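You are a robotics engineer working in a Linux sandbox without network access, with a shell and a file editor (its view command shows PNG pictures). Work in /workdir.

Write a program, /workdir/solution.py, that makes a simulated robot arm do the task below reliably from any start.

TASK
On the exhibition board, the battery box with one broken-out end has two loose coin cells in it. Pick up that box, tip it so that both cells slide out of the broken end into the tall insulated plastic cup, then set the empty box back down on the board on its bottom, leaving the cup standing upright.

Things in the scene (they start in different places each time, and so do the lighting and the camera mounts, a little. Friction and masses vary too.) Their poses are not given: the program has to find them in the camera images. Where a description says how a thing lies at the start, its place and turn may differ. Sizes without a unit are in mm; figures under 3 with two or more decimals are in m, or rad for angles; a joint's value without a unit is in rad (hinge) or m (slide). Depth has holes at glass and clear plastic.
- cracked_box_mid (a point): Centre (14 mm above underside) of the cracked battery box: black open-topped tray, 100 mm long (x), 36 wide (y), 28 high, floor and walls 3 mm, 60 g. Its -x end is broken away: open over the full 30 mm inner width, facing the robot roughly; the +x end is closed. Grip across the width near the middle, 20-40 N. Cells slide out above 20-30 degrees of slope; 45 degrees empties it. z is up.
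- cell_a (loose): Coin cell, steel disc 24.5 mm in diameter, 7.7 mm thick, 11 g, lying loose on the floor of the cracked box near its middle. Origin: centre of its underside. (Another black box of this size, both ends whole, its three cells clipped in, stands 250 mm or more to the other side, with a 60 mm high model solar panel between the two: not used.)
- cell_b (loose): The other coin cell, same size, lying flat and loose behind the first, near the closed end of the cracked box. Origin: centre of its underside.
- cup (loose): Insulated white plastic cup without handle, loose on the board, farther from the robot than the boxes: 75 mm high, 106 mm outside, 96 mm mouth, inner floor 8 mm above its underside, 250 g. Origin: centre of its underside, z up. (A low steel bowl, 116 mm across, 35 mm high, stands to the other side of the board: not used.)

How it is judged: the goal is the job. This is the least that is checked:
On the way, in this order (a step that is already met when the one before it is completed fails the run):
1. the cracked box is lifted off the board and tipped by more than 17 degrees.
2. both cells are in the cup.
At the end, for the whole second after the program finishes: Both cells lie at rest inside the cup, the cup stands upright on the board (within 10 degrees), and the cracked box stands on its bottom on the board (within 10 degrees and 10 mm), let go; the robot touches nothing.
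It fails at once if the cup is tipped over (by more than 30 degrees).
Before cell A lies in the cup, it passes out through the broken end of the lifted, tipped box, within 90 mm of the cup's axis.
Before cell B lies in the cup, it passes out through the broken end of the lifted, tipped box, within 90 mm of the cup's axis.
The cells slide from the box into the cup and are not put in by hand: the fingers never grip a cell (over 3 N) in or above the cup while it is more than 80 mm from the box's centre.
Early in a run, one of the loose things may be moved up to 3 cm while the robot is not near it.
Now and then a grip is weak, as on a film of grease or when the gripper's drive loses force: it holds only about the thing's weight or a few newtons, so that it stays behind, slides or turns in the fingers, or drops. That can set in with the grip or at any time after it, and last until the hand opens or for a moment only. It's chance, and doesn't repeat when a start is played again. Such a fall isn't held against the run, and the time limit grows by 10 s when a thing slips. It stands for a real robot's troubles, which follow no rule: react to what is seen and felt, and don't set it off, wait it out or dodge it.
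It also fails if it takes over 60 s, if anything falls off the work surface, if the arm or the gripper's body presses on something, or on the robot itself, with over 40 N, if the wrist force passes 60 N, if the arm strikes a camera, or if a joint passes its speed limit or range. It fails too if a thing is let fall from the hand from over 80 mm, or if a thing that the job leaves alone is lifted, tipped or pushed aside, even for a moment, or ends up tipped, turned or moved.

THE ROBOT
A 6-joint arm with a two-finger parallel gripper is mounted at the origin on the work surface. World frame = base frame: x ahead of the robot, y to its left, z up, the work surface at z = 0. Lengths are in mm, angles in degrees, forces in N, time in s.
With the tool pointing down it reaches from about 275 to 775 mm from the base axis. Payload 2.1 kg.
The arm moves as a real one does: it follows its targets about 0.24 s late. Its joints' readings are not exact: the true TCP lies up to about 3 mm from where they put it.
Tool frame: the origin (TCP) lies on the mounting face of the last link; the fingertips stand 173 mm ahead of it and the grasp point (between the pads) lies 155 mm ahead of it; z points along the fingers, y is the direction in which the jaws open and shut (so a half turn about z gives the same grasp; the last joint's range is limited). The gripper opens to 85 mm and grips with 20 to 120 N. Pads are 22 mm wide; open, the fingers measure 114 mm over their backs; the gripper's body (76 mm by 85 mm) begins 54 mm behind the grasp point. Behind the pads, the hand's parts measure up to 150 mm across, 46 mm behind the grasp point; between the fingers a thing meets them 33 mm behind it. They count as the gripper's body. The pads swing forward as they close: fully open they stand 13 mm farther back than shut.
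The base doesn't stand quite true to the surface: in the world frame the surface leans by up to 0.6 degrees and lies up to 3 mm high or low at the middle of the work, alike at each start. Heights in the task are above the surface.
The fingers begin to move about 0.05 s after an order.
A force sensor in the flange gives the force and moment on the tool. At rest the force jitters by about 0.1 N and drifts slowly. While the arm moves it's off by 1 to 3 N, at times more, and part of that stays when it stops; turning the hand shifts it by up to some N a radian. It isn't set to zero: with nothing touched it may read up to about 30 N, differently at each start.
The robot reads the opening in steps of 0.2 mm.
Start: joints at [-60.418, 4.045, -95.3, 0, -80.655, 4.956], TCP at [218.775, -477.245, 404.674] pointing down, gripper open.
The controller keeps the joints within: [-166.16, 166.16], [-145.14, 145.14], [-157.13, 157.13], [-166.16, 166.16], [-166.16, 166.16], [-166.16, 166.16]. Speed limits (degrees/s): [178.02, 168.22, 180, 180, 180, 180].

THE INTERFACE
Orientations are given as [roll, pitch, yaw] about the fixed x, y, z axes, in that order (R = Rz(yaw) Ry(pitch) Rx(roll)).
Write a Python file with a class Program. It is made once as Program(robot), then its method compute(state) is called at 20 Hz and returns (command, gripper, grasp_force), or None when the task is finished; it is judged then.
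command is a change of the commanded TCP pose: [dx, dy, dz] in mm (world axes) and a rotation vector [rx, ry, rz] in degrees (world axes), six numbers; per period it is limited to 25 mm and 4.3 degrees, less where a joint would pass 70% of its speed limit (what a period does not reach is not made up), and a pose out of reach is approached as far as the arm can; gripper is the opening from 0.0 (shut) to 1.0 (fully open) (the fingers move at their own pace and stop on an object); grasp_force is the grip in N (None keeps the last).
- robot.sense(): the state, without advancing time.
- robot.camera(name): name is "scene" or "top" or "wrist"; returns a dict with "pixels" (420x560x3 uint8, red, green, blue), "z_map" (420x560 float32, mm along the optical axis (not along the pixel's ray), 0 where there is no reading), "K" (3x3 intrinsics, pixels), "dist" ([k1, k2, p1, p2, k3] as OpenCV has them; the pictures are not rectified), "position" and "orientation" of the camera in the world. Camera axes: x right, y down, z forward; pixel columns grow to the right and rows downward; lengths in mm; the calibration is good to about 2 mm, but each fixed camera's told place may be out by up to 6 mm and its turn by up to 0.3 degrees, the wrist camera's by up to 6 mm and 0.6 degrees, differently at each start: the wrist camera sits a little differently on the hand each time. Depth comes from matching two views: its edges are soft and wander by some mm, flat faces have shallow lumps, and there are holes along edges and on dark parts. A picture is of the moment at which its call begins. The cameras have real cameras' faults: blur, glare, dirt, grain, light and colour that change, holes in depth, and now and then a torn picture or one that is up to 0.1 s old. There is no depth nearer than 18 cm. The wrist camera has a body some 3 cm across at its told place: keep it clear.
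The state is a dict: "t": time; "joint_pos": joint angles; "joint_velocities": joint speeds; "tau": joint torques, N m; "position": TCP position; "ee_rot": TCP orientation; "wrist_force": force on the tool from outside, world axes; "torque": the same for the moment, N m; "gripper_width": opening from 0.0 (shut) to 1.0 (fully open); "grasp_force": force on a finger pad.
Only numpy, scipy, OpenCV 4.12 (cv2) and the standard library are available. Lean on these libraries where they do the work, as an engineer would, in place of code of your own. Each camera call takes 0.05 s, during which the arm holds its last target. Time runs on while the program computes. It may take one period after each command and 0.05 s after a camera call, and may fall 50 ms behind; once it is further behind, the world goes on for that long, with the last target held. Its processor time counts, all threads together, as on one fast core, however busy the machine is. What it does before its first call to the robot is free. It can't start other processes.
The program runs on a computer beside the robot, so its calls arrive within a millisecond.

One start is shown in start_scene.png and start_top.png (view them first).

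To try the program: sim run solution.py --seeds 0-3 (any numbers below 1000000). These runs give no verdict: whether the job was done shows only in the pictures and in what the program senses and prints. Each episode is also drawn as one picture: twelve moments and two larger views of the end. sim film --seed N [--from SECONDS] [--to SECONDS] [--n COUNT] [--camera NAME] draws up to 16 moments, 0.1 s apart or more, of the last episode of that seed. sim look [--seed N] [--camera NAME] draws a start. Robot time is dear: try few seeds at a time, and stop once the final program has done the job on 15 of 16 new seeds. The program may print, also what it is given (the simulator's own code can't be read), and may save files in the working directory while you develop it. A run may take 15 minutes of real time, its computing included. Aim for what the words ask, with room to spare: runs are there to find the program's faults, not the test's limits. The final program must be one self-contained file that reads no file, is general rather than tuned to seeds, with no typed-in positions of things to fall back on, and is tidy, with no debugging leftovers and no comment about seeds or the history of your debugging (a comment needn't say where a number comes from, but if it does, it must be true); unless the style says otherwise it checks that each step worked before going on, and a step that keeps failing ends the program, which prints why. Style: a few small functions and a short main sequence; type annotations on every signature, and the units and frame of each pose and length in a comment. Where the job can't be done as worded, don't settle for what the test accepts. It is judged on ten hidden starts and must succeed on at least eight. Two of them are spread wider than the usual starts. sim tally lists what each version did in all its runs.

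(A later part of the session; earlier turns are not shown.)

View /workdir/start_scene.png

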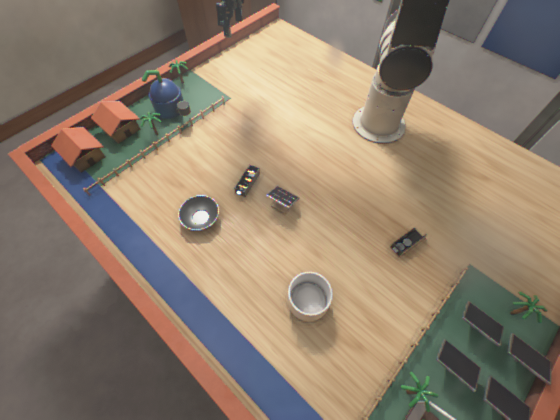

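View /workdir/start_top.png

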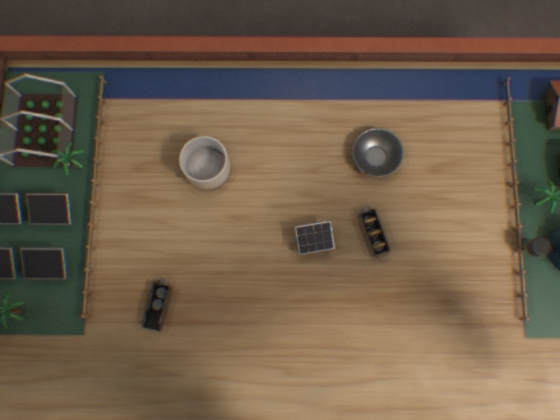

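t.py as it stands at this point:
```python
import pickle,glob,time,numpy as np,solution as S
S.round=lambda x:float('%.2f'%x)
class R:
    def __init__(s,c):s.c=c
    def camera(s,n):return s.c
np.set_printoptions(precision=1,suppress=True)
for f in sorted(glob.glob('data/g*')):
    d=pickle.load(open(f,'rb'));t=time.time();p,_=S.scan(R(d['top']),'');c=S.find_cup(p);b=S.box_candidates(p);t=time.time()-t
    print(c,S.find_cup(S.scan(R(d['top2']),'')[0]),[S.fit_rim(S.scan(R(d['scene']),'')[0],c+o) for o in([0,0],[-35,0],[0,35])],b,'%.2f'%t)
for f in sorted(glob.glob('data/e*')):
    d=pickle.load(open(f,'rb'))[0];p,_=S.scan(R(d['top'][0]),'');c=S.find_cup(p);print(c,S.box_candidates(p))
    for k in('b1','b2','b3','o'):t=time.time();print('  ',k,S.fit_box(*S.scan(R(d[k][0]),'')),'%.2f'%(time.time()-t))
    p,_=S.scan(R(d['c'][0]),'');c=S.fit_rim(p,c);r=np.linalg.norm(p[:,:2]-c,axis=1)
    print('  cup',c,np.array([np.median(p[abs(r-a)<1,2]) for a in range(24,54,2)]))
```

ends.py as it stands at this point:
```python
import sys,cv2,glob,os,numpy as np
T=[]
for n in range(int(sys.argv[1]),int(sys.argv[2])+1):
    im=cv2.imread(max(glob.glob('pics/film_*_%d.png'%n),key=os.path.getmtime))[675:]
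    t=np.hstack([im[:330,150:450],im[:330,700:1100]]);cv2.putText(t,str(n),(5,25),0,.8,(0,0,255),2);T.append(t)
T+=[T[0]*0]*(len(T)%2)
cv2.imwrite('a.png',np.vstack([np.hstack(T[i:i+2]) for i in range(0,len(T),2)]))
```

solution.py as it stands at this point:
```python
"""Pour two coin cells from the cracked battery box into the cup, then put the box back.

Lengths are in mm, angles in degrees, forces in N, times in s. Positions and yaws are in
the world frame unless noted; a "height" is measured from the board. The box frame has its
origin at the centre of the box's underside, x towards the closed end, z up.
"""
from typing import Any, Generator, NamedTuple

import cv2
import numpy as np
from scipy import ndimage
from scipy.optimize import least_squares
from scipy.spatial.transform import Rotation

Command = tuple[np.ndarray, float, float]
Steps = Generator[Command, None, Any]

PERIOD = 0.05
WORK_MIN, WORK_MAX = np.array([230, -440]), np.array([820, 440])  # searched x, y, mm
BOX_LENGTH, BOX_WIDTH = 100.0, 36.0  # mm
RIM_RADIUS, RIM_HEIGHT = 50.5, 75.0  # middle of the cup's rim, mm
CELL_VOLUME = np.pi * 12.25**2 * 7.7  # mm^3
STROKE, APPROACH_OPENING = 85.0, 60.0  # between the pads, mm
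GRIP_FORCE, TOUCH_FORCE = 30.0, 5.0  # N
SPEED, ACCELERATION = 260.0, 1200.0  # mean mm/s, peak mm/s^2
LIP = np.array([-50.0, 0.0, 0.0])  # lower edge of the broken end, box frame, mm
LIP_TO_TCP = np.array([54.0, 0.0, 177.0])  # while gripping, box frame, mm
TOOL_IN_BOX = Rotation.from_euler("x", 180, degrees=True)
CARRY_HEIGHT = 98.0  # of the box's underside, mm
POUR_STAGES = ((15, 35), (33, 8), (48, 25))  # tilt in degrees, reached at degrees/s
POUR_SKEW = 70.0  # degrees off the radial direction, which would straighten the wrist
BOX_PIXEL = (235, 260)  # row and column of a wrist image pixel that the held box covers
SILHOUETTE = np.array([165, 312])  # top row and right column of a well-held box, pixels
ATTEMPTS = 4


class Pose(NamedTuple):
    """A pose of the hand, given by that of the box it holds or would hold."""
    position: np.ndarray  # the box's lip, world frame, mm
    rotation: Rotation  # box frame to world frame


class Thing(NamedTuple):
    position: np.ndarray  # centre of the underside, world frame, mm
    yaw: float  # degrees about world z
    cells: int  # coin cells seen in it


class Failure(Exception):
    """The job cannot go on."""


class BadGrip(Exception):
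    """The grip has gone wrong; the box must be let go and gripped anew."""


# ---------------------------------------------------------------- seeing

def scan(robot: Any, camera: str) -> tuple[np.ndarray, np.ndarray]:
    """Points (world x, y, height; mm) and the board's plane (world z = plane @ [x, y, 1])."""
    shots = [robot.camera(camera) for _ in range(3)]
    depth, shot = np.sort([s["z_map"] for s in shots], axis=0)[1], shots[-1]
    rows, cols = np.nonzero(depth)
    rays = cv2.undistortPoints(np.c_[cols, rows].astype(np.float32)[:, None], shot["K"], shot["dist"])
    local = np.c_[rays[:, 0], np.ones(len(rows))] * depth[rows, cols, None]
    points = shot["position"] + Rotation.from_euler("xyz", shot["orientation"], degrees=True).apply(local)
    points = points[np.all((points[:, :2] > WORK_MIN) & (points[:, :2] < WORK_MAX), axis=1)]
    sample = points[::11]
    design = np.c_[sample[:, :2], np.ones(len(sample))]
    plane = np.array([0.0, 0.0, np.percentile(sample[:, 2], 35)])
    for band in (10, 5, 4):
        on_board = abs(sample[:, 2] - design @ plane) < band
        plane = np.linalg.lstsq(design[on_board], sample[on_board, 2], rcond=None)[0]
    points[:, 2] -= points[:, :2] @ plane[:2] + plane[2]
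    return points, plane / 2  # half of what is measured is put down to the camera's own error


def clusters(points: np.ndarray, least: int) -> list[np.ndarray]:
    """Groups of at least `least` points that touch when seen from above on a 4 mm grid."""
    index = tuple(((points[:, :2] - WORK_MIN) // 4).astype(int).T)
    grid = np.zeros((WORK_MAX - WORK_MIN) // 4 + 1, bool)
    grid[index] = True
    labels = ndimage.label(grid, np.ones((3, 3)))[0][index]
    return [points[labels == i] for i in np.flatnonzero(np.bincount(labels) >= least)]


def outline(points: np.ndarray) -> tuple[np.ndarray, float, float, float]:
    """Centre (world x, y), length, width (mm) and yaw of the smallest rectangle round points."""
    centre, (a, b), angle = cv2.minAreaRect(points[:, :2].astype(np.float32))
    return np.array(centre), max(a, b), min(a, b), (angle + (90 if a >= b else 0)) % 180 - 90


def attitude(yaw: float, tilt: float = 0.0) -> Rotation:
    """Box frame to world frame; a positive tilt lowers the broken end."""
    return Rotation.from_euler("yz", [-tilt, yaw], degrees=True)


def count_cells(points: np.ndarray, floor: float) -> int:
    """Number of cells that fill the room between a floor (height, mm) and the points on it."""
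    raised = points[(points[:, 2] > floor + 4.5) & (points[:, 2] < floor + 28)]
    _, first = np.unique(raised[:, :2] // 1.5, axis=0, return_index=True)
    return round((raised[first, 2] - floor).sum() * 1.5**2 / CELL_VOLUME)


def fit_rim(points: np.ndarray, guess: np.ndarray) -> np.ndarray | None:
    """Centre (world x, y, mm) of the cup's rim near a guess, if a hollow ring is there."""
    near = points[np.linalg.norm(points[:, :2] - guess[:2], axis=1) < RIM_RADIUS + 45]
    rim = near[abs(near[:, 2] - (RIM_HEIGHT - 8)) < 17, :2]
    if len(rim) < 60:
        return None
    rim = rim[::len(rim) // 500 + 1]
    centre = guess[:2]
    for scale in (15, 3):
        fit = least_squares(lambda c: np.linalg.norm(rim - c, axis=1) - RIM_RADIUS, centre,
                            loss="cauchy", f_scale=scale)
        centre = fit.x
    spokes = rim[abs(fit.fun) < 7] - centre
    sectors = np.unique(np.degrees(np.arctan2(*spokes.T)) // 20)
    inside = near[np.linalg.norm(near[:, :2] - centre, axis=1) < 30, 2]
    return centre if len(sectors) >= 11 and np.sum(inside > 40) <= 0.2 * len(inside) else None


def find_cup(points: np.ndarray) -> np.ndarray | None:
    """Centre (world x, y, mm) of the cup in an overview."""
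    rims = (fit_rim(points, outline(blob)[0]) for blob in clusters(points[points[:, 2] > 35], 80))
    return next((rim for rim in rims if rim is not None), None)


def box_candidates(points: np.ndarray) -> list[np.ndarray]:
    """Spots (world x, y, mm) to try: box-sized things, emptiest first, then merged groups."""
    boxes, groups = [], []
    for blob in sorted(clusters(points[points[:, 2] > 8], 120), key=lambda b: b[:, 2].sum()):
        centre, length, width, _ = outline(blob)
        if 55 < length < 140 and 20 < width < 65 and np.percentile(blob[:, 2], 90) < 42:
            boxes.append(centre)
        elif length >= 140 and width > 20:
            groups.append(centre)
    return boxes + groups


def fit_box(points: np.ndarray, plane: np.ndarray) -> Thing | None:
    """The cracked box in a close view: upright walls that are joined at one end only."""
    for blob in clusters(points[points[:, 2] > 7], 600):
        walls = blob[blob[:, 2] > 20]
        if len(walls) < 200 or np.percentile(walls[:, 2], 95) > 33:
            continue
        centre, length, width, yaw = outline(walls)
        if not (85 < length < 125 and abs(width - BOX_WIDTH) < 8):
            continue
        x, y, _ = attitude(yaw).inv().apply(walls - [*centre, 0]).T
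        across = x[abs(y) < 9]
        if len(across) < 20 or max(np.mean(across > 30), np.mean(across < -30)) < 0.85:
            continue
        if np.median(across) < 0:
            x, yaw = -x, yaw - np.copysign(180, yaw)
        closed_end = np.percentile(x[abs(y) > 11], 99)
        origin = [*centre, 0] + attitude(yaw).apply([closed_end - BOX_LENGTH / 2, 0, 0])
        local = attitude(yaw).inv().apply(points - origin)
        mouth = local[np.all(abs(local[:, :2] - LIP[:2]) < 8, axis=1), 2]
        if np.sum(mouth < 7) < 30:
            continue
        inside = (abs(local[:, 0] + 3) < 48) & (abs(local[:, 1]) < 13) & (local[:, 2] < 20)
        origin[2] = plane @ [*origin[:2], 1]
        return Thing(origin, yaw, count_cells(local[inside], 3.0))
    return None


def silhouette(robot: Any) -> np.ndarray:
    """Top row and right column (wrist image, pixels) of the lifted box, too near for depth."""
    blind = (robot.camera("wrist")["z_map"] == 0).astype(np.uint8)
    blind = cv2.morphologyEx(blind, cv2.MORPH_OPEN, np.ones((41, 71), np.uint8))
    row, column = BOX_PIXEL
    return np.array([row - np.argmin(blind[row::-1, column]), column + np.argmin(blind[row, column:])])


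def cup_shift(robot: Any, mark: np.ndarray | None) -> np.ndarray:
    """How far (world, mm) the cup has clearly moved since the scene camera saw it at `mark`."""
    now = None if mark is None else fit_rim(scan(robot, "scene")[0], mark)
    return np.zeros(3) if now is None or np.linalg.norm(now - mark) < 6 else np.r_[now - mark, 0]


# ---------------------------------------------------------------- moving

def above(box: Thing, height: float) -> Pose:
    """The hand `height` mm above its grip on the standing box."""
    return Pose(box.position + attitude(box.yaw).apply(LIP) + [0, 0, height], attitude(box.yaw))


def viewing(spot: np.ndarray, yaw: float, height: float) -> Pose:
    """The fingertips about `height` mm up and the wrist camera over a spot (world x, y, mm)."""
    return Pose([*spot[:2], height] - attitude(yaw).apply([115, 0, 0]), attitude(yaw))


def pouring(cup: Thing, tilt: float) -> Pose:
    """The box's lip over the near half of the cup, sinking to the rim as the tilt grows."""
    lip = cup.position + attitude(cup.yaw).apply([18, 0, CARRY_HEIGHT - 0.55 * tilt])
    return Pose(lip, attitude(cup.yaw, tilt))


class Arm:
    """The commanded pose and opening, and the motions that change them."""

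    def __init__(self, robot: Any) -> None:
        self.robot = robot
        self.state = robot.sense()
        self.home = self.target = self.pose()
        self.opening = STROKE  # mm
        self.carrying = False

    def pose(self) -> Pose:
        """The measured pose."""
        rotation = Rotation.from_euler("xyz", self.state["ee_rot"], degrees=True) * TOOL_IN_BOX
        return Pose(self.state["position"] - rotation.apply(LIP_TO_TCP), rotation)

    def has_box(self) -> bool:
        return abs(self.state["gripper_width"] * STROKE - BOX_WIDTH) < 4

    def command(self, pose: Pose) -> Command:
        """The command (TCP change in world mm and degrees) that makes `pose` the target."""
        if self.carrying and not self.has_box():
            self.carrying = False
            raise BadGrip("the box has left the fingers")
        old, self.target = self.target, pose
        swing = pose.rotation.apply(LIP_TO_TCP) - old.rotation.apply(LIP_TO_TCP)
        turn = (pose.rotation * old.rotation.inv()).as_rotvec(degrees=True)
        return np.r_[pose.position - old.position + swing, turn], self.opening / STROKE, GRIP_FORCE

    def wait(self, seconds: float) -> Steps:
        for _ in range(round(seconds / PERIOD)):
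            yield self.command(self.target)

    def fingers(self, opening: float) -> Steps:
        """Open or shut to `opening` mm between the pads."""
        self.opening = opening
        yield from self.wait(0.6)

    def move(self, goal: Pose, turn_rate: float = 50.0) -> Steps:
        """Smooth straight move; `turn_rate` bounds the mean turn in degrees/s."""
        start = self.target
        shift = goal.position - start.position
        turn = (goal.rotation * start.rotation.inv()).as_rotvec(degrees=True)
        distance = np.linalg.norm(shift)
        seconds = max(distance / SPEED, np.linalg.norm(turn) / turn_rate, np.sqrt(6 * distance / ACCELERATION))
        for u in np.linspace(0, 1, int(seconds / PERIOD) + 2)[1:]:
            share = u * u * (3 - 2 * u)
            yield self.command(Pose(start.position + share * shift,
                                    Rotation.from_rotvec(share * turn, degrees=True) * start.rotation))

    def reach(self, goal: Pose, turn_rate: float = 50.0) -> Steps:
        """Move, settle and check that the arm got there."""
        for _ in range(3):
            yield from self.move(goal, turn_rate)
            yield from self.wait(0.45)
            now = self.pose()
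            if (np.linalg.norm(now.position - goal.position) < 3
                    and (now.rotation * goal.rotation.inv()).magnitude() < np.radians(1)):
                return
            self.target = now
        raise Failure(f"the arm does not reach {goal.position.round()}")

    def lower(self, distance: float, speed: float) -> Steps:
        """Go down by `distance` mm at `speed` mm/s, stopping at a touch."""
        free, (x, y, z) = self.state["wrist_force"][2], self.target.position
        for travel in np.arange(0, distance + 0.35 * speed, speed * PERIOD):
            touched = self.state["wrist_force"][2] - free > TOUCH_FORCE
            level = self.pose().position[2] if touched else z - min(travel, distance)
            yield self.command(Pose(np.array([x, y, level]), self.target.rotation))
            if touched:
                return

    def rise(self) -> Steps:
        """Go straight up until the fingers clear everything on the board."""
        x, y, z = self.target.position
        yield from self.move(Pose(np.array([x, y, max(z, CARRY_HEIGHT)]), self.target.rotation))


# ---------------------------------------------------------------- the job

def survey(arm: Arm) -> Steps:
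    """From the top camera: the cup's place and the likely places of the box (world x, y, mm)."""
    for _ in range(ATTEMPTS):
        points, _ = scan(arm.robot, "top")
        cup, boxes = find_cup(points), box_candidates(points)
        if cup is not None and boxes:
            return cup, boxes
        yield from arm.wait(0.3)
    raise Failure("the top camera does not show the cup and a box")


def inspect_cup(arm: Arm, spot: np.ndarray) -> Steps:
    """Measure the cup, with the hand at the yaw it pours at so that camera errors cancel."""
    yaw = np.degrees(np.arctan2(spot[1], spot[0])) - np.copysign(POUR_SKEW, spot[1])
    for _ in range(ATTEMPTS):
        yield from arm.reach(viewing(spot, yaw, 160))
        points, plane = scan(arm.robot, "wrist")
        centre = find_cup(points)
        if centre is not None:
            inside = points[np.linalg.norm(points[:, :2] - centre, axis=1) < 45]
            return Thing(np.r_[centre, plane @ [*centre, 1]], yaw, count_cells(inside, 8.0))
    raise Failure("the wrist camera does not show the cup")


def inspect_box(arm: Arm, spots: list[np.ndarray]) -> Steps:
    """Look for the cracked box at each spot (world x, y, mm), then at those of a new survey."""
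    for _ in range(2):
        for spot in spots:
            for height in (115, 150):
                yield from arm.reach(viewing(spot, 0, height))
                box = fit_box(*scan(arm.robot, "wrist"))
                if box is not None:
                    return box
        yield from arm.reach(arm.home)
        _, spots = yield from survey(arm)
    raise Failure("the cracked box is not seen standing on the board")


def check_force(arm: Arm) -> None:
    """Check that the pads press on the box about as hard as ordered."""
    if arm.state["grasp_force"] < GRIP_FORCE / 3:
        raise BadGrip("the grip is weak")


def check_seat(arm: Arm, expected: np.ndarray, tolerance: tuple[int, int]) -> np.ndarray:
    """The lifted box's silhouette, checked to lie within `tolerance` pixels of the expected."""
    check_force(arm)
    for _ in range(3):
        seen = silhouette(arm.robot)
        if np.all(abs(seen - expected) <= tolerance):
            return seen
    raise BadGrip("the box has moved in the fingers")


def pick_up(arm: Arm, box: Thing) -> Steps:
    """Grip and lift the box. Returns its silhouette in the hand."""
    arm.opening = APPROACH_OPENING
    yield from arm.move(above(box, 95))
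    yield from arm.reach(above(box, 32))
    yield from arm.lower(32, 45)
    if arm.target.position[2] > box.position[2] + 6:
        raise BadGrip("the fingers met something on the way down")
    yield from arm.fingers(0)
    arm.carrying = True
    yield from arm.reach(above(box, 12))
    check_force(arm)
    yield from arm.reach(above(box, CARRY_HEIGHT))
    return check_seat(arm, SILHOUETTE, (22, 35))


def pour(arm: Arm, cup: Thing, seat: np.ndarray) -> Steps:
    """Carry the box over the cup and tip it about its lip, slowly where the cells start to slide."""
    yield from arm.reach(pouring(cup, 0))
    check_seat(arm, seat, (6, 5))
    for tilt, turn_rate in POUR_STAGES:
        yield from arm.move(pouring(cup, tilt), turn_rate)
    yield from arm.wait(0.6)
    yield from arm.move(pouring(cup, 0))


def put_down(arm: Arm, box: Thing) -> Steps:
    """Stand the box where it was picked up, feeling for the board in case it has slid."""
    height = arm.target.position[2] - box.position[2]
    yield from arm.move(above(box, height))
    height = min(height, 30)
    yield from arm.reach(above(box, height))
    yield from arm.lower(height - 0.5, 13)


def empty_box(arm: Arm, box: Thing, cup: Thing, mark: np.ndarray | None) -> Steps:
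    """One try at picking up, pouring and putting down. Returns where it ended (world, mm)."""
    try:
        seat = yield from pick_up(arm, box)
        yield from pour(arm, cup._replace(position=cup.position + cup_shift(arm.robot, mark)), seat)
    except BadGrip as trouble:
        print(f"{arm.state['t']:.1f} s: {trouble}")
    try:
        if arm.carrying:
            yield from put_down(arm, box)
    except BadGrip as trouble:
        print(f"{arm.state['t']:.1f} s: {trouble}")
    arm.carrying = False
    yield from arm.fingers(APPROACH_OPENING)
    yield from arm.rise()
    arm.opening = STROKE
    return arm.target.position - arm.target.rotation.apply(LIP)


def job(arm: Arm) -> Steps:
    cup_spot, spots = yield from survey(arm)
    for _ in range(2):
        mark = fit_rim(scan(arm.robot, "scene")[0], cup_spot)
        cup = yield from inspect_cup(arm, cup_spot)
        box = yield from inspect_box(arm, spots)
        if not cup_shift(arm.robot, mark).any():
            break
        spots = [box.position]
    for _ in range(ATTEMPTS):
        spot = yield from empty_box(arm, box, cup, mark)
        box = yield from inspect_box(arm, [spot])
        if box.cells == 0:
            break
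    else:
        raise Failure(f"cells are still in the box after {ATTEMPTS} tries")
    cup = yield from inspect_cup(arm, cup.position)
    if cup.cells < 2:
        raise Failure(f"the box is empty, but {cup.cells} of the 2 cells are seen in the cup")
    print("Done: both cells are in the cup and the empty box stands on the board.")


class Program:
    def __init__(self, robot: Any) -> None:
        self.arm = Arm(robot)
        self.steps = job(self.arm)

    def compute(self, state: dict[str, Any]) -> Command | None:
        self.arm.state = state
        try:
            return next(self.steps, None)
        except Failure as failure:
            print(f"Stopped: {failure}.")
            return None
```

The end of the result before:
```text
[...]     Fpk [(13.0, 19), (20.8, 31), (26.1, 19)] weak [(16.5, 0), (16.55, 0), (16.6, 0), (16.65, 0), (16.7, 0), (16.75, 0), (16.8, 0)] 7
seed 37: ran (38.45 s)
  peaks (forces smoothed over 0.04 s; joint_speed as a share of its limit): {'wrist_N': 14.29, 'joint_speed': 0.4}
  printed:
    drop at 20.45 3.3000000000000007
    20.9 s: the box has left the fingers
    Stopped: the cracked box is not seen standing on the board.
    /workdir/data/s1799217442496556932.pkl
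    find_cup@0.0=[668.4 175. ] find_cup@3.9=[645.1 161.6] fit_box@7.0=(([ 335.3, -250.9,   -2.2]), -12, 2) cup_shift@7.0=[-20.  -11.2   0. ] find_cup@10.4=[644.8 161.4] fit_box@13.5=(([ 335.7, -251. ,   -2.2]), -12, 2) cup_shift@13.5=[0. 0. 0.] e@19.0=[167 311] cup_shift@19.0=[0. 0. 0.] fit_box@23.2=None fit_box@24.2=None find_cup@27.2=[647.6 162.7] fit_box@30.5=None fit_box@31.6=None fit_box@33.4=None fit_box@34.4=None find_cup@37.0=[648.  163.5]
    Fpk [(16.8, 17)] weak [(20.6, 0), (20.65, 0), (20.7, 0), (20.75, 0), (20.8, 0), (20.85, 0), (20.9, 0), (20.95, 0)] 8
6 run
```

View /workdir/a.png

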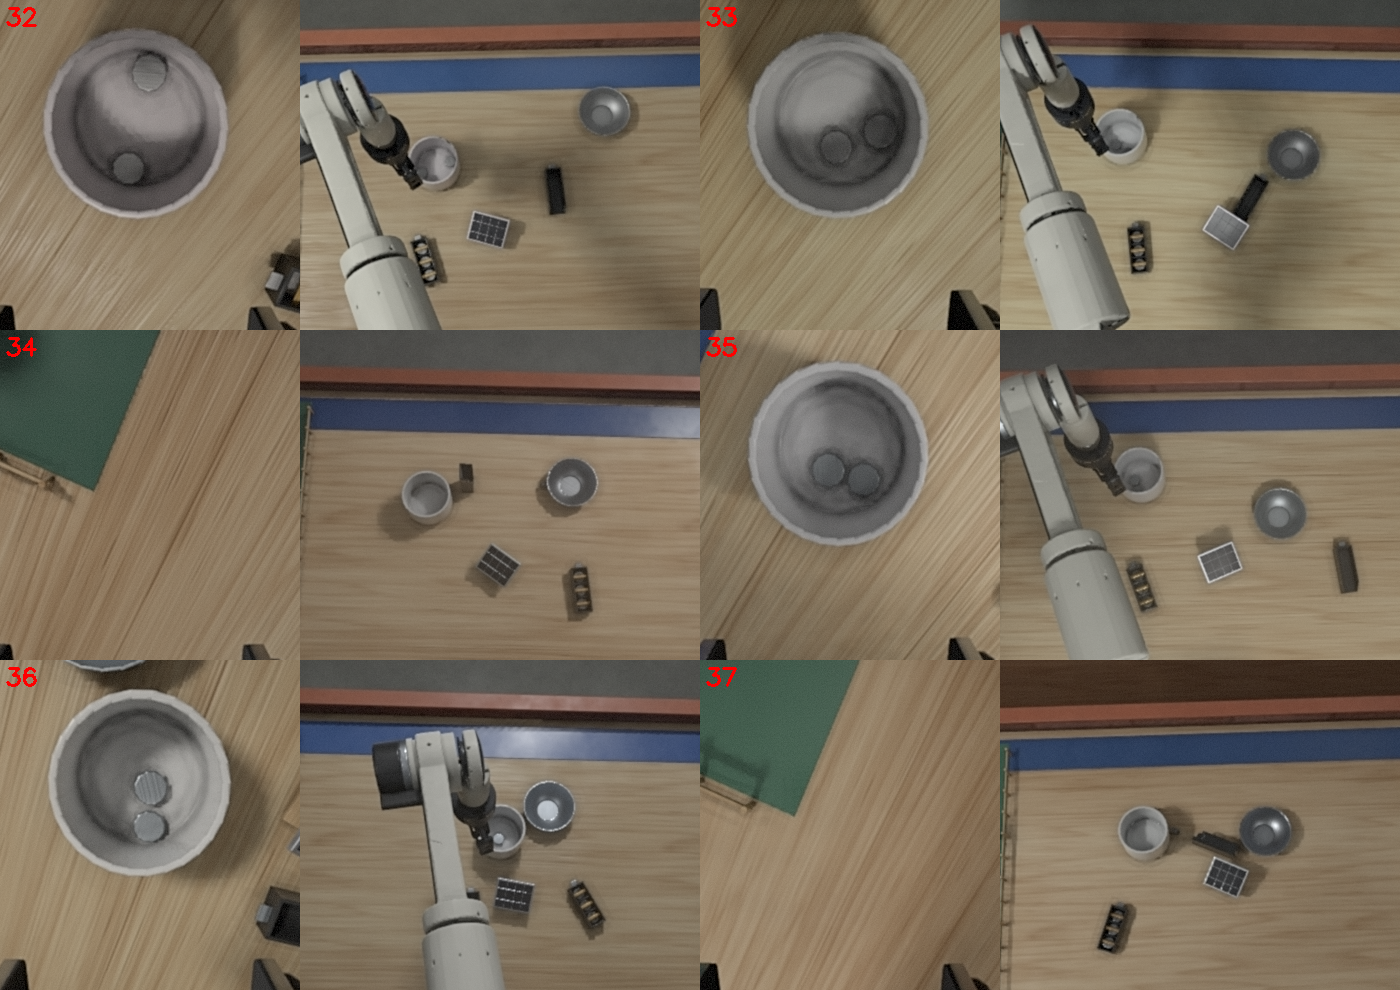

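```bash
cd /workdir; python3 - <<'E'
s=open('solution.py').read()
def sub(name,new):
    global s
    i=s.index('def '+name+'(');j=s.index('\n\n\n',i);s=s[:i]+new.strip('\n')+s[j:]
def rep(a,b):
    global s
    assert a in s,a
    s=s.replace(a,b)
rep("clusters(points[points[:, 2] > 7], 600)","clusters(points[(points[:, 2] > 7) & (points[:, 2] < 31)], 600)")
rep("if len(walls) < 200 or np.percentile(walls[:, 2], 95) > 33:","if len(walls) < 200:")
sub('cup_shift','''
def cup_shift(robot: Any, mark: np.ndarray | None) -> np.ndarray | None:
    """The cup's move (world, mm) since the scene camera saw it at `mark`; None if unseen."""
    now = None if mark is None else fit_rim(scan(robot, "scene")[0], mark)
    if now is None:
        return None
    return np.r_[now - mark, 0] if np.linalg.norm(now - mark) > 6 else np.zeros(3)
''')
sub('pour','''
def pour(arm: Arm, box: Thing, cup: Thing, mark: np.ndarray | None) -> Steps:
    """Bring the box over the cup and tip it about its lip, slowly where the cells start to slide."""
    seat = yield from pick_up(arm, box)
    shift = cup_shift(arm.robot, mark)
    if shift is not None:
        cup = cup._replace(position=cup.position + shift)
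    yield from arm.reach(pouring(cup, 0))
    check_seat(arm, seat, (6, 5))
    for tilt, turn_rate in POUR_STAGES:
        yield from arm.move(pouring(cup, tilt), turn_rate)
    yield from arm.wait(0.6)
    yield from arm.move(pouring(cup, 0))
''')
sub('empty_box','''
def let_go(arm: Arm) -> Steps:
    """Open the hand and lift it clear. Returns the spot below it (world x, y, mm)."""
    arm.carrying = False
    yield from arm.fingers(APPROACH_OPENING)
    yield from arm.rise()
    arm.opening = STROKE
    return (arm.target.position - arm.target.rotation.apply(LIP))[:2]


def attempt(steps: Steps) -> Steps:
    """Run steps to their end or until the grip goes wrong."""
    try:
        yield from steps
    except BadGrip as trouble:
        print(f"Grip trouble: {trouble}.")
''')
rep('''def check_force(''','''def locate(arm: Arm) -> Steps:
    """The box, the cup, and the mark (world x, y, mm) where the scene camera sees the cup."""
    cup_spot, spots = yield from survey(arm)
    for _ in range(2):
        mark = fit_rim(scan(arm.robot, "scene")[0], cup_spot)
        cup = yield from inspect_cup(arm, cup_spot)
        box = yield from inspect_box(arm, spots)
        shift = cup_shift(arm.robot, mark)
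        if shift is not None and not shift.any():
            break
        spots = [box.position]
    return box, cup, mark


def check_force(''')
sub('job','''
def job(arm: Arm) -> Steps:
    """The main sequence."""
    box, cup, mark = yield from locate(arm)
    for _ in range(ATTEMPTS):
        yield from attempt(pour(arm, box, cup, mark))
        if arm.carrying:
            yield from attempt(put_down(arm, box))
        spot = yield from let_go(arm)
        box = yield from inspect_box(arm, [spot])
        if box.cells == 0:
            break
    else:
        raise Failure(f"cells are still in the box after {ATTEMPTS} tries")
    cup = yield from inspect_cup(arm, cup.position)
    if cup.cells < 2:
        raise Failure(f"the box is empty, but {cup.cells} of the 2 cells are seen in the cup")
    print("Done: both cells are in the cup and the empty box stands on the board.")
''')
rep("    yaw: float  # degrees about world z\n","    yaw: float  # degrees about world z; for the cup, the yaw of the box that pours into it\n")
open('solution.py','w').write(s)
E
python3 t.py | grep -c Thing;  python3 t.py | grep -c "o None"; cat solution.py; sim run solution.py --seeds 100-107 | grep -v drawn; python3 ends.py 100 107
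```

View /workdir/a.png

```text
11
4
"""Pour two coin cells from the cracked battery box into the cup, then put the box back.

Lengths are in mm, angles in degrees, forces in N, times in s. Positions and yaws are in
the world frame unless noted; a "height" is measured from the board. The box frame has its
origin at the centre of the box's underside, x towards the closed end, z up.
"""
from typing import Any, Generator, NamedTuple

import cv2
import numpy as np
from scipy import ndimage
from scipy.optimize import least_squares
from scipy.spatial.transform import Rotation

Command = tuple[np.ndarray, float, float]
Steps = Generator[Command, None, Any]

PERIOD = 0.05
WORK_MIN, WORK_MAX = np.array([230, -440]), np.array([820, 440])  # searched x, y, mm
BOX_LENGTH, BOX_WIDTH = 100.0, 36.0  # mm
RIM_RADIUS, RIM_HEIGHT = 50.5, 75.0  # middle of the cup's rim, mm
CELL_VOLUME = np.pi * 12.25**2 * 7.7  # mm^3
STROKE, APPROACH_OPENING = 85.0, 60.0  # between the pads, mm
GRIP_FORCE, TOUCH_FORCE = 30.0, 5.0  # N
SPEED, ACCELERATION = 260.0, 1200.0  # mean mm/s, peak mm/s^2
LIP = np.array([-50.0, 0.0, 0.0])  # lower edge of the broken end, box frame, mm
LIP_TO_TCP = np.array([54.0, 0.0, 177.0])  # while gripping, box frame, mm
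TOOL_IN_BOX = Rotation.from_euler("x", 180, degrees=True)
CARRY_HEIGHT = 98.0  # of the box's underside, mm
POUR_STAGES = ((15, 35), (33, 8), (48, 25))  # tilt in degrees, reached at degrees/s
POUR_SKEW = 70.0  # degrees off the radial direction, which would straighten the wrist
BOX_PIXEL = (235, 260)  # row and column of a wrist image pixel that the held box covers
SILHOUETTE = np.array([165, 312])  # top row and right column of a well-held box, pixels
ATTEMPTS = 4


class Pose(NamedTuple):
    """A pose of the hand, given by that of the box it holds or would hold."""
    position: np.ndarray  # the box's lip, world frame, mm
    rotation: Rotation  # box frame to world frame


class Thing(NamedTuple):
    position: np.ndarray  # centre of the underside, world frame, mm
    yaw: float  # degrees about world z; for the cup, the yaw of the box that pours into it
    cells: int  # coin cells seen in it


class Failure(Exception):
    """The job cannot go on."""


class BadGrip(Exception):
    """The grip has gone wrong; the box must be let go and gripped anew."""


# ---------------------------------------------------------------- seeing

def scan(robot: Any, camera: str) -> tuple[np.ndarray, np.ndarray]:
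    """Points (world x, y, height; mm) and the board's plane (world z = plane @ [x, y, 1])."""
    shots = [robot.camera(camera) for _ in range(3)]
    depth, shot = np.sort([s["z_map"] for s in shots], axis=0)[1], shots[-1]
    rows, cols = np.nonzero(depth)
    rays = cv2.undistortPoints(np.c_[cols, rows].astype(np.float32)[:, None], shot["K"], shot["dist"])
    local = np.c_[rays[:, 0], np.ones(len(rows))] * depth[rows, cols, None]
    points = shot["position"] + Rotation.from_euler("xyz", shot["orientation"], degrees=True).apply(local)
    points = points[np.all((points[:, :2] > WORK_MIN) & (points[:, :2] < WORK_MAX), axis=1)]
    sample = points[::11]
    design = np.c_[sample[:, :2], np.ones(len(sample))]
    plane = np.array([0.0, 0.0, np.percentile(sample[:, 2], 35)])
    for band in (10, 5, 4):
        on_board = abs(sample[:, 2] - design @ plane) < band
        plane = np.linalg.lstsq(design[on_board], sample[on_board, 2], rcond=None)[0]
    points[:, 2] -= points[:, :2] @ plane[:2] + plane[2]
    return points, plane / 2  # half of what is measured is put down to the camera's own error


def clusters(points: np.ndarray, least: int) -> list[np.ndarray]:
    """Groups of at least `least` points that touch when seen from above on a 4 mm grid."""
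    index = tuple(((points[:, :2] - WORK_MIN) // 4).astype(int).T)
    grid = np.zeros((WORK_MAX - WORK_MIN) // 4 + 1, bool)
    grid[index] = True
    labels = ndimage.label(grid, np.ones((3, 3)))[0][index]
    return [points[labels == i] for i in np.flatnonzero(np.bincount(labels) >= least)]


def outline(points: np.ndarray) -> tuple[np.ndarray, float, float, float]:
    """Centre (world x, y), length, width (mm) and yaw of the smallest rectangle round points."""
    centre, (a, b), angle = cv2.minAreaRect(points[:, :2].astype(np.float32))
    return np.array(centre), max(a, b), min(a, b), (angle + (90 if a >= b else 0)) % 180 - 90


def attitude(yaw: float, tilt: float = 0.0) -> Rotation:
    """Box frame to world frame; a positive tilt lowers the broken end."""
    return Rotation.from_euler("yz", [-tilt, yaw], degrees=True)


def count_cells(points: np.ndarray, floor: float) -> int:
    """Number of cells that fill the room between a floor (height, mm) and the points on it."""
    raised = points[(points[:, 2] > floor + 4.5) & (points[:, 2] < floor + 28)]
    _, first = np.unique(raised[:, :2] // 1.5, axis=0, return_index=True)
    return round((raised[first, 2] - floor).sum() * 1.5**2 / CELL_VOLUME)


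def fit_rim(points: np.ndarray, guess: np.ndarray) -> np.ndarray | None:
    """Centre (world x, y, mm) of the cup's rim near a guess, if a hollow ring is there."""
    near = points[np.linalg.norm(points[:, :2] - guess[:2], axis=1) < RIM_RADIUS + 45]
    rim = near[abs(near[:, 2] - (RIM_HEIGHT - 8)) < 17, :2]
    if len(rim) < 60:
        return None
    rim = rim[::len(rim) // 500 + 1]
    centre = guess[:2]
    for scale in (15, 3):
        fit = least_squares(lambda c: np.linalg.norm(rim - c, axis=1) - RIM_RADIUS, centre,
                            loss="cauchy", f_scale=scale)
        centre = fit.x
    spokes = rim[abs(fit.fun) < 7] - centre
    sectors = np.unique(np.degrees(np.arctan2(*spokes.T)) // 20)
    inside = near[np.linalg.norm(near[:, :2] - centre, axis=1) < 30, 2]
    return centre if len(sectors) >= 11 and np.sum(inside > 40) <= 0.2 * len(inside) else None


def find_cup(points: np.ndarray) -> np.ndarray | None:
    """Centre (world x, y, mm) of the cup in an overview."""
    rims = (fit_rim(points, outline(blob)[0]) for blob in clusters(points[points[:, 2] > 35], 80))
    return next((rim for rim in rims if rim is not None), None)


def box_candidates(points: np.ndarray) -> list[np.ndarray]:
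    """Spots (world x, y, mm) to try: box-sized things, emptiest first, then merged groups."""
    boxes, groups = [], []
    for blob in sorted(clusters(points[points[:, 2] > 8], 120), key=lambda b: b[:, 2].sum()):
        centre, length, width, _ = outline(blob)
        if 55 < length < 140 and 20 < width < 65 and np.percentile(blob[:, 2], 90) < 42:
            boxes.append(centre)
        elif length >= 140 and width > 20:
            groups.append(centre)
    return boxes + groups


def fit_box(points: np.ndarray, plane: np.ndarray) -> Thing | None:
    """The cracked box in a close view: upright walls that are joined at one end only."""
    for blob in clusters(points[(points[:, 2] > 7) & (points[:, 2] < 31)], 600):
        walls = blob[blob[:, 2] > 20]
        if len(walls) < 200:
            continue
        centre, length, width, yaw = outline(walls)
        if not (85 < length < 125 and abs(width - BOX_WIDTH) < 8):
            continue
        x, y, _ = attitude(yaw).inv().apply(walls - [*centre, 0]).T
        across = x[abs(y) < 9]
        if len(across) < 20 or max(np.mean(across > 30), np.mean(across < -30)) < 0.85:
            continue
        if np.median(across) < 0:
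            x, yaw = -x, yaw - np.copysign(180, yaw)
        closed_end = np.percentile(x[abs(y) > 11], 99)
        origin = [*centre, 0] + attitude(yaw).apply([closed_end - BOX_LENGTH / 2, 0, 0])
        local = attitude(yaw).inv().apply(points - origin)
        mouth = local[np.all(abs(local[:, :2] - LIP[:2]) < 8, axis=1), 2]
        if np.sum(mouth < 7) < 30:
            continue
        inside = (abs(local[:, 0] + 3) < 48) & (abs(local[:, 1]) < 13) & (local[:, 2] < 20)
        origin[2] = plane @ [*origin[:2], 1]
        return Thing(origin, yaw, count_cells(local[inside], 3.0))
    return None


def silhouette(robot: Any) -> np.ndarray:
    """Top row and right column (wrist image, pixels) of the lifted box, too near for depth."""
    blind = (robot.camera("wrist")["z_map"] == 0).astype(np.uint8)
    blind = cv2.morphologyEx(blind, cv2.MORPH_OPEN, np.ones((41, 71), np.uint8))
    row, column = BOX_PIXEL
    return np.array([row - np.argmin(blind[row::-1, column]), column + np.argmin(blind[row, column:])])


def cup_shift(robot: Any, mark: np.ndarray | None) -> np.ndarray | None:
    """The cup's move (world, mm) since the scene camera saw it at `mark`; None if unseen."""
    now = None if mark is None else fit_rim(scan(robot, "scene")[0], mark)
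    if now is None:
        return None
    return np.r_[now - mark, 0] if np.linalg.norm(now - mark) > 6 else np.zeros(3)


# ---------------------------------------------------------------- moving

def above(box: Thing, height: float) -> Pose:
    """The hand `height` mm above its grip on the standing box."""
    return Pose(box.position + attitude(box.yaw).apply(LIP) + [0, 0, height], attitude(box.yaw))


def viewing(spot: np.ndarray, yaw: float, height: float) -> Pose:
    """The fingertips about `height` mm up and the wrist camera over a spot (world x, y, mm)."""
    return Pose([*spot[:2], height] - attitude(yaw).apply([115, 0, 0]), attitude(yaw))


def pouring(cup: Thing, tilt: float) -> Pose:
    """The box's lip over the near half of the cup, sinking to the rim as the tilt grows."""
    lip = cup.position + attitude(cup.yaw).apply([18, 0, CARRY_HEIGHT - 0.55 * tilt])
    return Pose(lip, attitude(cup.yaw, tilt))


class Arm:
    """The commanded pose and opening, and the motions that change them."""

    def __init__(self, robot: Any) -> None:
        self.robot = robot
        self.state = robot.sense()
        self.home = self.target = self.pose()
        self.opening = STROKE  # mm
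        self.carrying = False

    def pose(self) -> Pose:
        """The measured pose."""
        rotation = Rotation.from_euler("xyz", self.state["ee_rot"], degrees=True) * TOOL_IN_BOX
        return Pose(self.state["position"] - rotation.apply(LIP_TO_TCP), rotation)

    def has_box(self) -> bool:
        return abs(self.state["gripper_width"] * STROKE - BOX_WIDTH) < 4

    def command(self, pose: Pose) -> Command:
        """The command (TCP change in world mm and degrees) that makes `pose` the target."""
        if self.carrying and not self.has_box():
            self.carrying = False
            raise BadGrip("the box has left the fingers")
        old, self.target = self.target, pose
        swing = pose.rotation.apply(LIP_TO_TCP) - old.rotation.apply(LIP_TO_TCP)
        turn = (pose.rotation * old.rotation.inv()).as_rotvec(degrees=True)
        return np.r_[pose.position - old.position + swing, turn], self.opening / STROKE, GRIP_FORCE

    def wait(self, seconds: float) -> Steps:
        for _ in range(round(seconds / PERIOD)):
            yield self.command(self.target)

    def fingers(self, opening: float) -> Steps:
        """Open or shut to `opening` mm between the pads."""
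        self.opening = opening
        yield from self.wait(0.6)

    def move(self, goal: Pose, turn_rate: float = 50.0) -> Steps:
        """Smooth straight move; `turn_rate` bounds the mean turn in degrees/s."""
        start = self.target
        shift = goal.position - start.position
        turn = (goal.rotation * start.rotation.inv()).as_rotvec(degrees=True)
        distance = np.linalg.norm(shift)
        seconds = max(distance / SPEED, np.linalg.norm(turn) / turn_rate, np.sqrt(6 * distance / ACCELERATION))
        for u in np.linspace(0, 1, int(seconds / PERIOD) + 2)[1:]:
            share = u * u * (3 - 2 * u)
            yield self.command(Pose(start.position + share * shift,
                                    Rotation.from_rotvec(share * turn, degrees=True) * start.rotation))

    def reach(self, goal: Pose, turn_rate: float = 50.0) -> Steps:
        """Move, settle and check that the arm got there."""
        for _ in range(3):
            yield from self.move(goal, turn_rate)
            yield from self.wait(0.45)
            now = self.pose()
            if (np.linalg.norm(now.position - goal.position) < 3
                    and (now.rotation * goal.rotation.inv()).magnitude() < np.radians(1)):
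                return
            self.target = now
        raise Failure(f"the arm does not reach {goal.position.round()}")

    def lower(self, distance: float, speed: float) -> Steps:
        """Go down by `distance` mm at `speed` mm/s, stopping at a touch."""
        free, (x, y, z) = self.state["wrist_force"][2], self.target.position
        for travel in np.arange(0, distance + 0.35 * speed, speed * PERIOD):
            touched = self.state["wrist_force"][2] - free > TOUCH_FORCE
            level = self.pose().position[2] if touched else z - min(travel, distance)
            yield self.command(Pose(np.array([x, y, level]), self.target.rotation))
            if touched:
                return

    def rise(self) -> Steps:
        """Go straight up until the fingers clear everything on the board."""
        x, y, z = self.target.position
        yield from self.move(Pose(np.array([x, y, max(z, CARRY_HEIGHT)]), self.target.rotation))


# ---------------------------------------------------------------- the job

def survey(arm: Arm) -> Steps:
    """From the top camera: the cup's place and the likely places of the box (world x, y, mm)."""
    for _ in range(ATTEMPTS):
        points, _ = scan(arm.robot, "top")
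        cup, boxes = find_cup(points), box_candidates(points)
        if cup is not None and boxes:
            return cup, boxes
        yield from arm.wait(0.3)
    raise Failure("the top camera does not show the cup and a box")


def inspect_cup(arm: Arm, spot: np.ndarray) -> Steps:
    """Measure the cup, with the hand at the yaw it pours at so that camera errors cancel."""
    yaw = np.degrees(np.arctan2(spot[1], spot[0])) - np.copysign(POUR_SKEW, spot[1])
    for _ in range(ATTEMPTS):
        yield from arm.reach(viewing(spot, yaw, 160))
        points, plane = scan(arm.robot, "wrist")
        centre = find_cup(points)
        if centre is not None:
            inside = points[np.linalg.norm(points[:, :2] - centre, axis=1) < 45]
            return Thing(np.r_[centre, plane @ [*centre, 1]], yaw, count_cells(inside, 8.0))
    raise Failure("the wrist camera does not show the cup")


def inspect_box(arm: Arm, spots: list[np.ndarray]) -> Steps:
    """Look for the cracked box at each spot (world x, y, mm), then at those of a new survey."""
    for _ in range(2):
        for spot in spots:
            for height in (115, 150):
                yield from arm.reach(viewing(spot, 0, height))
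                box = fit_box(*scan(arm.robot, "wrist"))
                if box is not None:
                    return box
        yield from arm.reach(arm.home)
        _, spots = yield from survey(arm)
    raise Failure("the cracked box is not seen standing on the board")


def locate(arm: Arm) -> Steps:
    """The box, the cup, and the mark (world x, y, mm) where the scene camera sees the cup."""
    cup_spot, spots = yield from survey(arm)
    for _ in range(2):
        mark = fit_rim(scan(arm.robot, "scene")[0], cup_spot)
        cup = yield from inspect_cup(arm, cup_spot)
        box = yield from inspect_box(arm, spots)
        shift = cup_shift(arm.robot, mark)
        if shift is not None and not shift.any():
            break
        spots = [box.position]
    return box, cup, mark


def check_force(arm: Arm) -> None:
    """Check that the pads press on the box about as hard as ordered."""
    if arm.state["grasp_force"] < GRIP_FORCE / 3:
        raise BadGrip("the grip is weak")


def check_seat(arm: Arm, expected: np.ndarray, tolerance: tuple[int, int]) -> np.ndarray:
    """The lifted box's silhouette, checked to lie within `tolerance` pixels of the expected."""
    check_force(arm)
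    for _ in range(3):
        seen = silhouette(arm.robot)
        if np.all(abs(seen - expected) <= tolerance):
            return seen
    raise BadGrip("the box has moved in the fingers")


def pick_up(arm: Arm, box: Thing) -> Steps:
    """Grip and lift the box. Returns its silhouette in the hand."""
    arm.opening = APPROACH_OPENING
    yield from arm.move(above(box, 95))
    yield from arm.reach(above(box, 32))
    yield from arm.lower(32, 45)
    if arm.target.position[2] > box.position[2] + 6:
        raise BadGrip("the fingers met something on the way down")
    yield from arm.fingers(0)
    arm.carrying = True
    yield from arm.reach(above(box, 12))
    check_force(arm)
    yield from arm.reach(above(box, CARRY_HEIGHT))
    return check_seat(arm, SILHOUETTE, (22, 35))


def pour(arm: Arm, box: Thing, cup: Thing, mark: np.ndarray | None) -> Steps:
    """Bring the box over the cup and tip it about its lip, slowly where the cells start to slide."""
    seat = yield from pick_up(arm, box)
    shift = cup_shift(arm.robot, mark)
    if shift is not None:
        cup = cup._replace(position=cup.position + shift)
    yield from arm.reach(pouring(cup, 0))
    check_seat(arm, seat, (6, 5))
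    for tilt, turn_rate in POUR_STAGES:
        yield from arm.move(pouring(cup, tilt), turn_rate)
    yield from arm.wait(0.6)
    yield from arm.move(pouring(cup, 0))


def put_down(arm: Arm, box: Thing) -> Steps:
    """Stand the box where it was picked up, feeling for the board in case it has slid."""
    height = arm.target.position[2] - box.position[2]
    yield from arm.move(above(box, height))
    height = min(height, 30)
    yield from arm.reach(above(box, height))
    yield from arm.lower(height - 0.5, 13)


def let_go(arm: Arm) -> Steps:
    """Open the hand and lift it clear. Returns the spot below it (world x, y, mm)."""
    arm.carrying = False
    yield from arm.fingers(APPROACH_OPENING)
    yield from arm.rise()
    arm.opening = STROKE
    return (arm.target.position - arm.target.rotation.apply(LIP))[:2]


def attempt(steps: Steps) -> Steps:
    """Run steps to their end or until the grip goes wrong."""
    try:
        yield from steps
    except BadGrip as trouble:
        print(f"Grip trouble: {trouble}.")


def job(arm: Arm) -> Steps:
    """The main sequence."""
    box, cup, mark = yield from locate(arm)
    for _ in range(ATTEMPTS):
        yield from attempt(pour(arm, box, cup, mark))
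        if arm.carrying:
            yield from attempt(put_down(arm, box))
        spot = yield from let_go(arm)
        box = yield from inspect_box(arm, [spot])
        if box.cells == 0:
            break
    else:
        raise Failure(f"cells are still in the box after {ATTEMPTS} tries")
    cup = yield from inspect_cup(arm, cup.position)
    if cup.cells < 2:
        raise Failure(f"the box is empty, but {cup.cells} of the 2 cells are seen in the cup")
    print("Done: both cells are in the cup and the empty box stands on the board.")


class Program:
    def __init__(self, robot: Any) -> None:
        self.arm = Arm(robot)
        self.steps = job(self.arm)

    def compute(self, state: dict[str, Any]) -> Command | None:
        self.arm.state = state
        try:
            return next(self.steps, None)
        except Failure as failure:
            print(f"Stopped: {failure}.")
            return None
seed 100: ran (31.25 s)
  peaks (forces smoothed over 0.04 s; joint_speed as a share of its limit): {'wrist_N': 13.18, 'joint_speed': 0.46}
  printed:
    Done: both cells are in the cup and the empty box stands on the board.
seed 101: ran (35.1 s)
  peaks (forces smoothed over 0.04 s; joint_speed as a share of its limit): {'wrist_N': 13.11, 'joint_speed': 0.47}
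  printed:
    Done: both cells are in the cup and the empty box stands on the board.
seed 102: ran (34.65 s)
  peaks (forces smoothed over 0.04 s; joint_speed as a share of its limit): {'wrist_N': 15.68, 'joint_speed': 0.5}
  printed:
    Done: both cells are in the cup and the empty box stands on the board.
seed 103: ran (36.05 s)
  peaks (forces smoothed over 0.04 s; joint_speed as a share of its limit): {'wrist_N': 10.99, 'joint_speed': 0.46}
  printed:
    Done: both cells are in the cup and the empty box stands on the board.
seed 104: ran (32.3 s)
  peaks (forces smoothed over 0.04 s; joint_speed as a share of its limit): {'wrist_N': 14.04, 'joint_speed': 0.45}
  printed:
    Done: both cells are in the cup and the empty box stands on the board.
seed 105: ran (35.9 s)
  peaks (forces smoothed over 0.04 s; joint_speed as a share of its limit): {'wrist_N': 12.77, 'joint_speed': 0.43}
  printed:
    Done: both cells are in the cup and the empty box stands on the board.
seed 106: ran (31.55 s)
  peaks (forces smoothed over 0.04 s; joint_speed as a share of its limit): {'wrist_N': 20.53, 'joint_speed': 0.42}
  printed:
    Done: both cells are in the cup and the empty box stands on the board.
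seed 107: ran (32.65 s)
  peaks (forces smoothed over 0.04 s; joint_speed as a share of its limit): {'wrist_N': 11.75, 'joint_speed': 0.45}
  printed:
    Done: both cells are in the cup and the empty box stands on the board.
8 run
```

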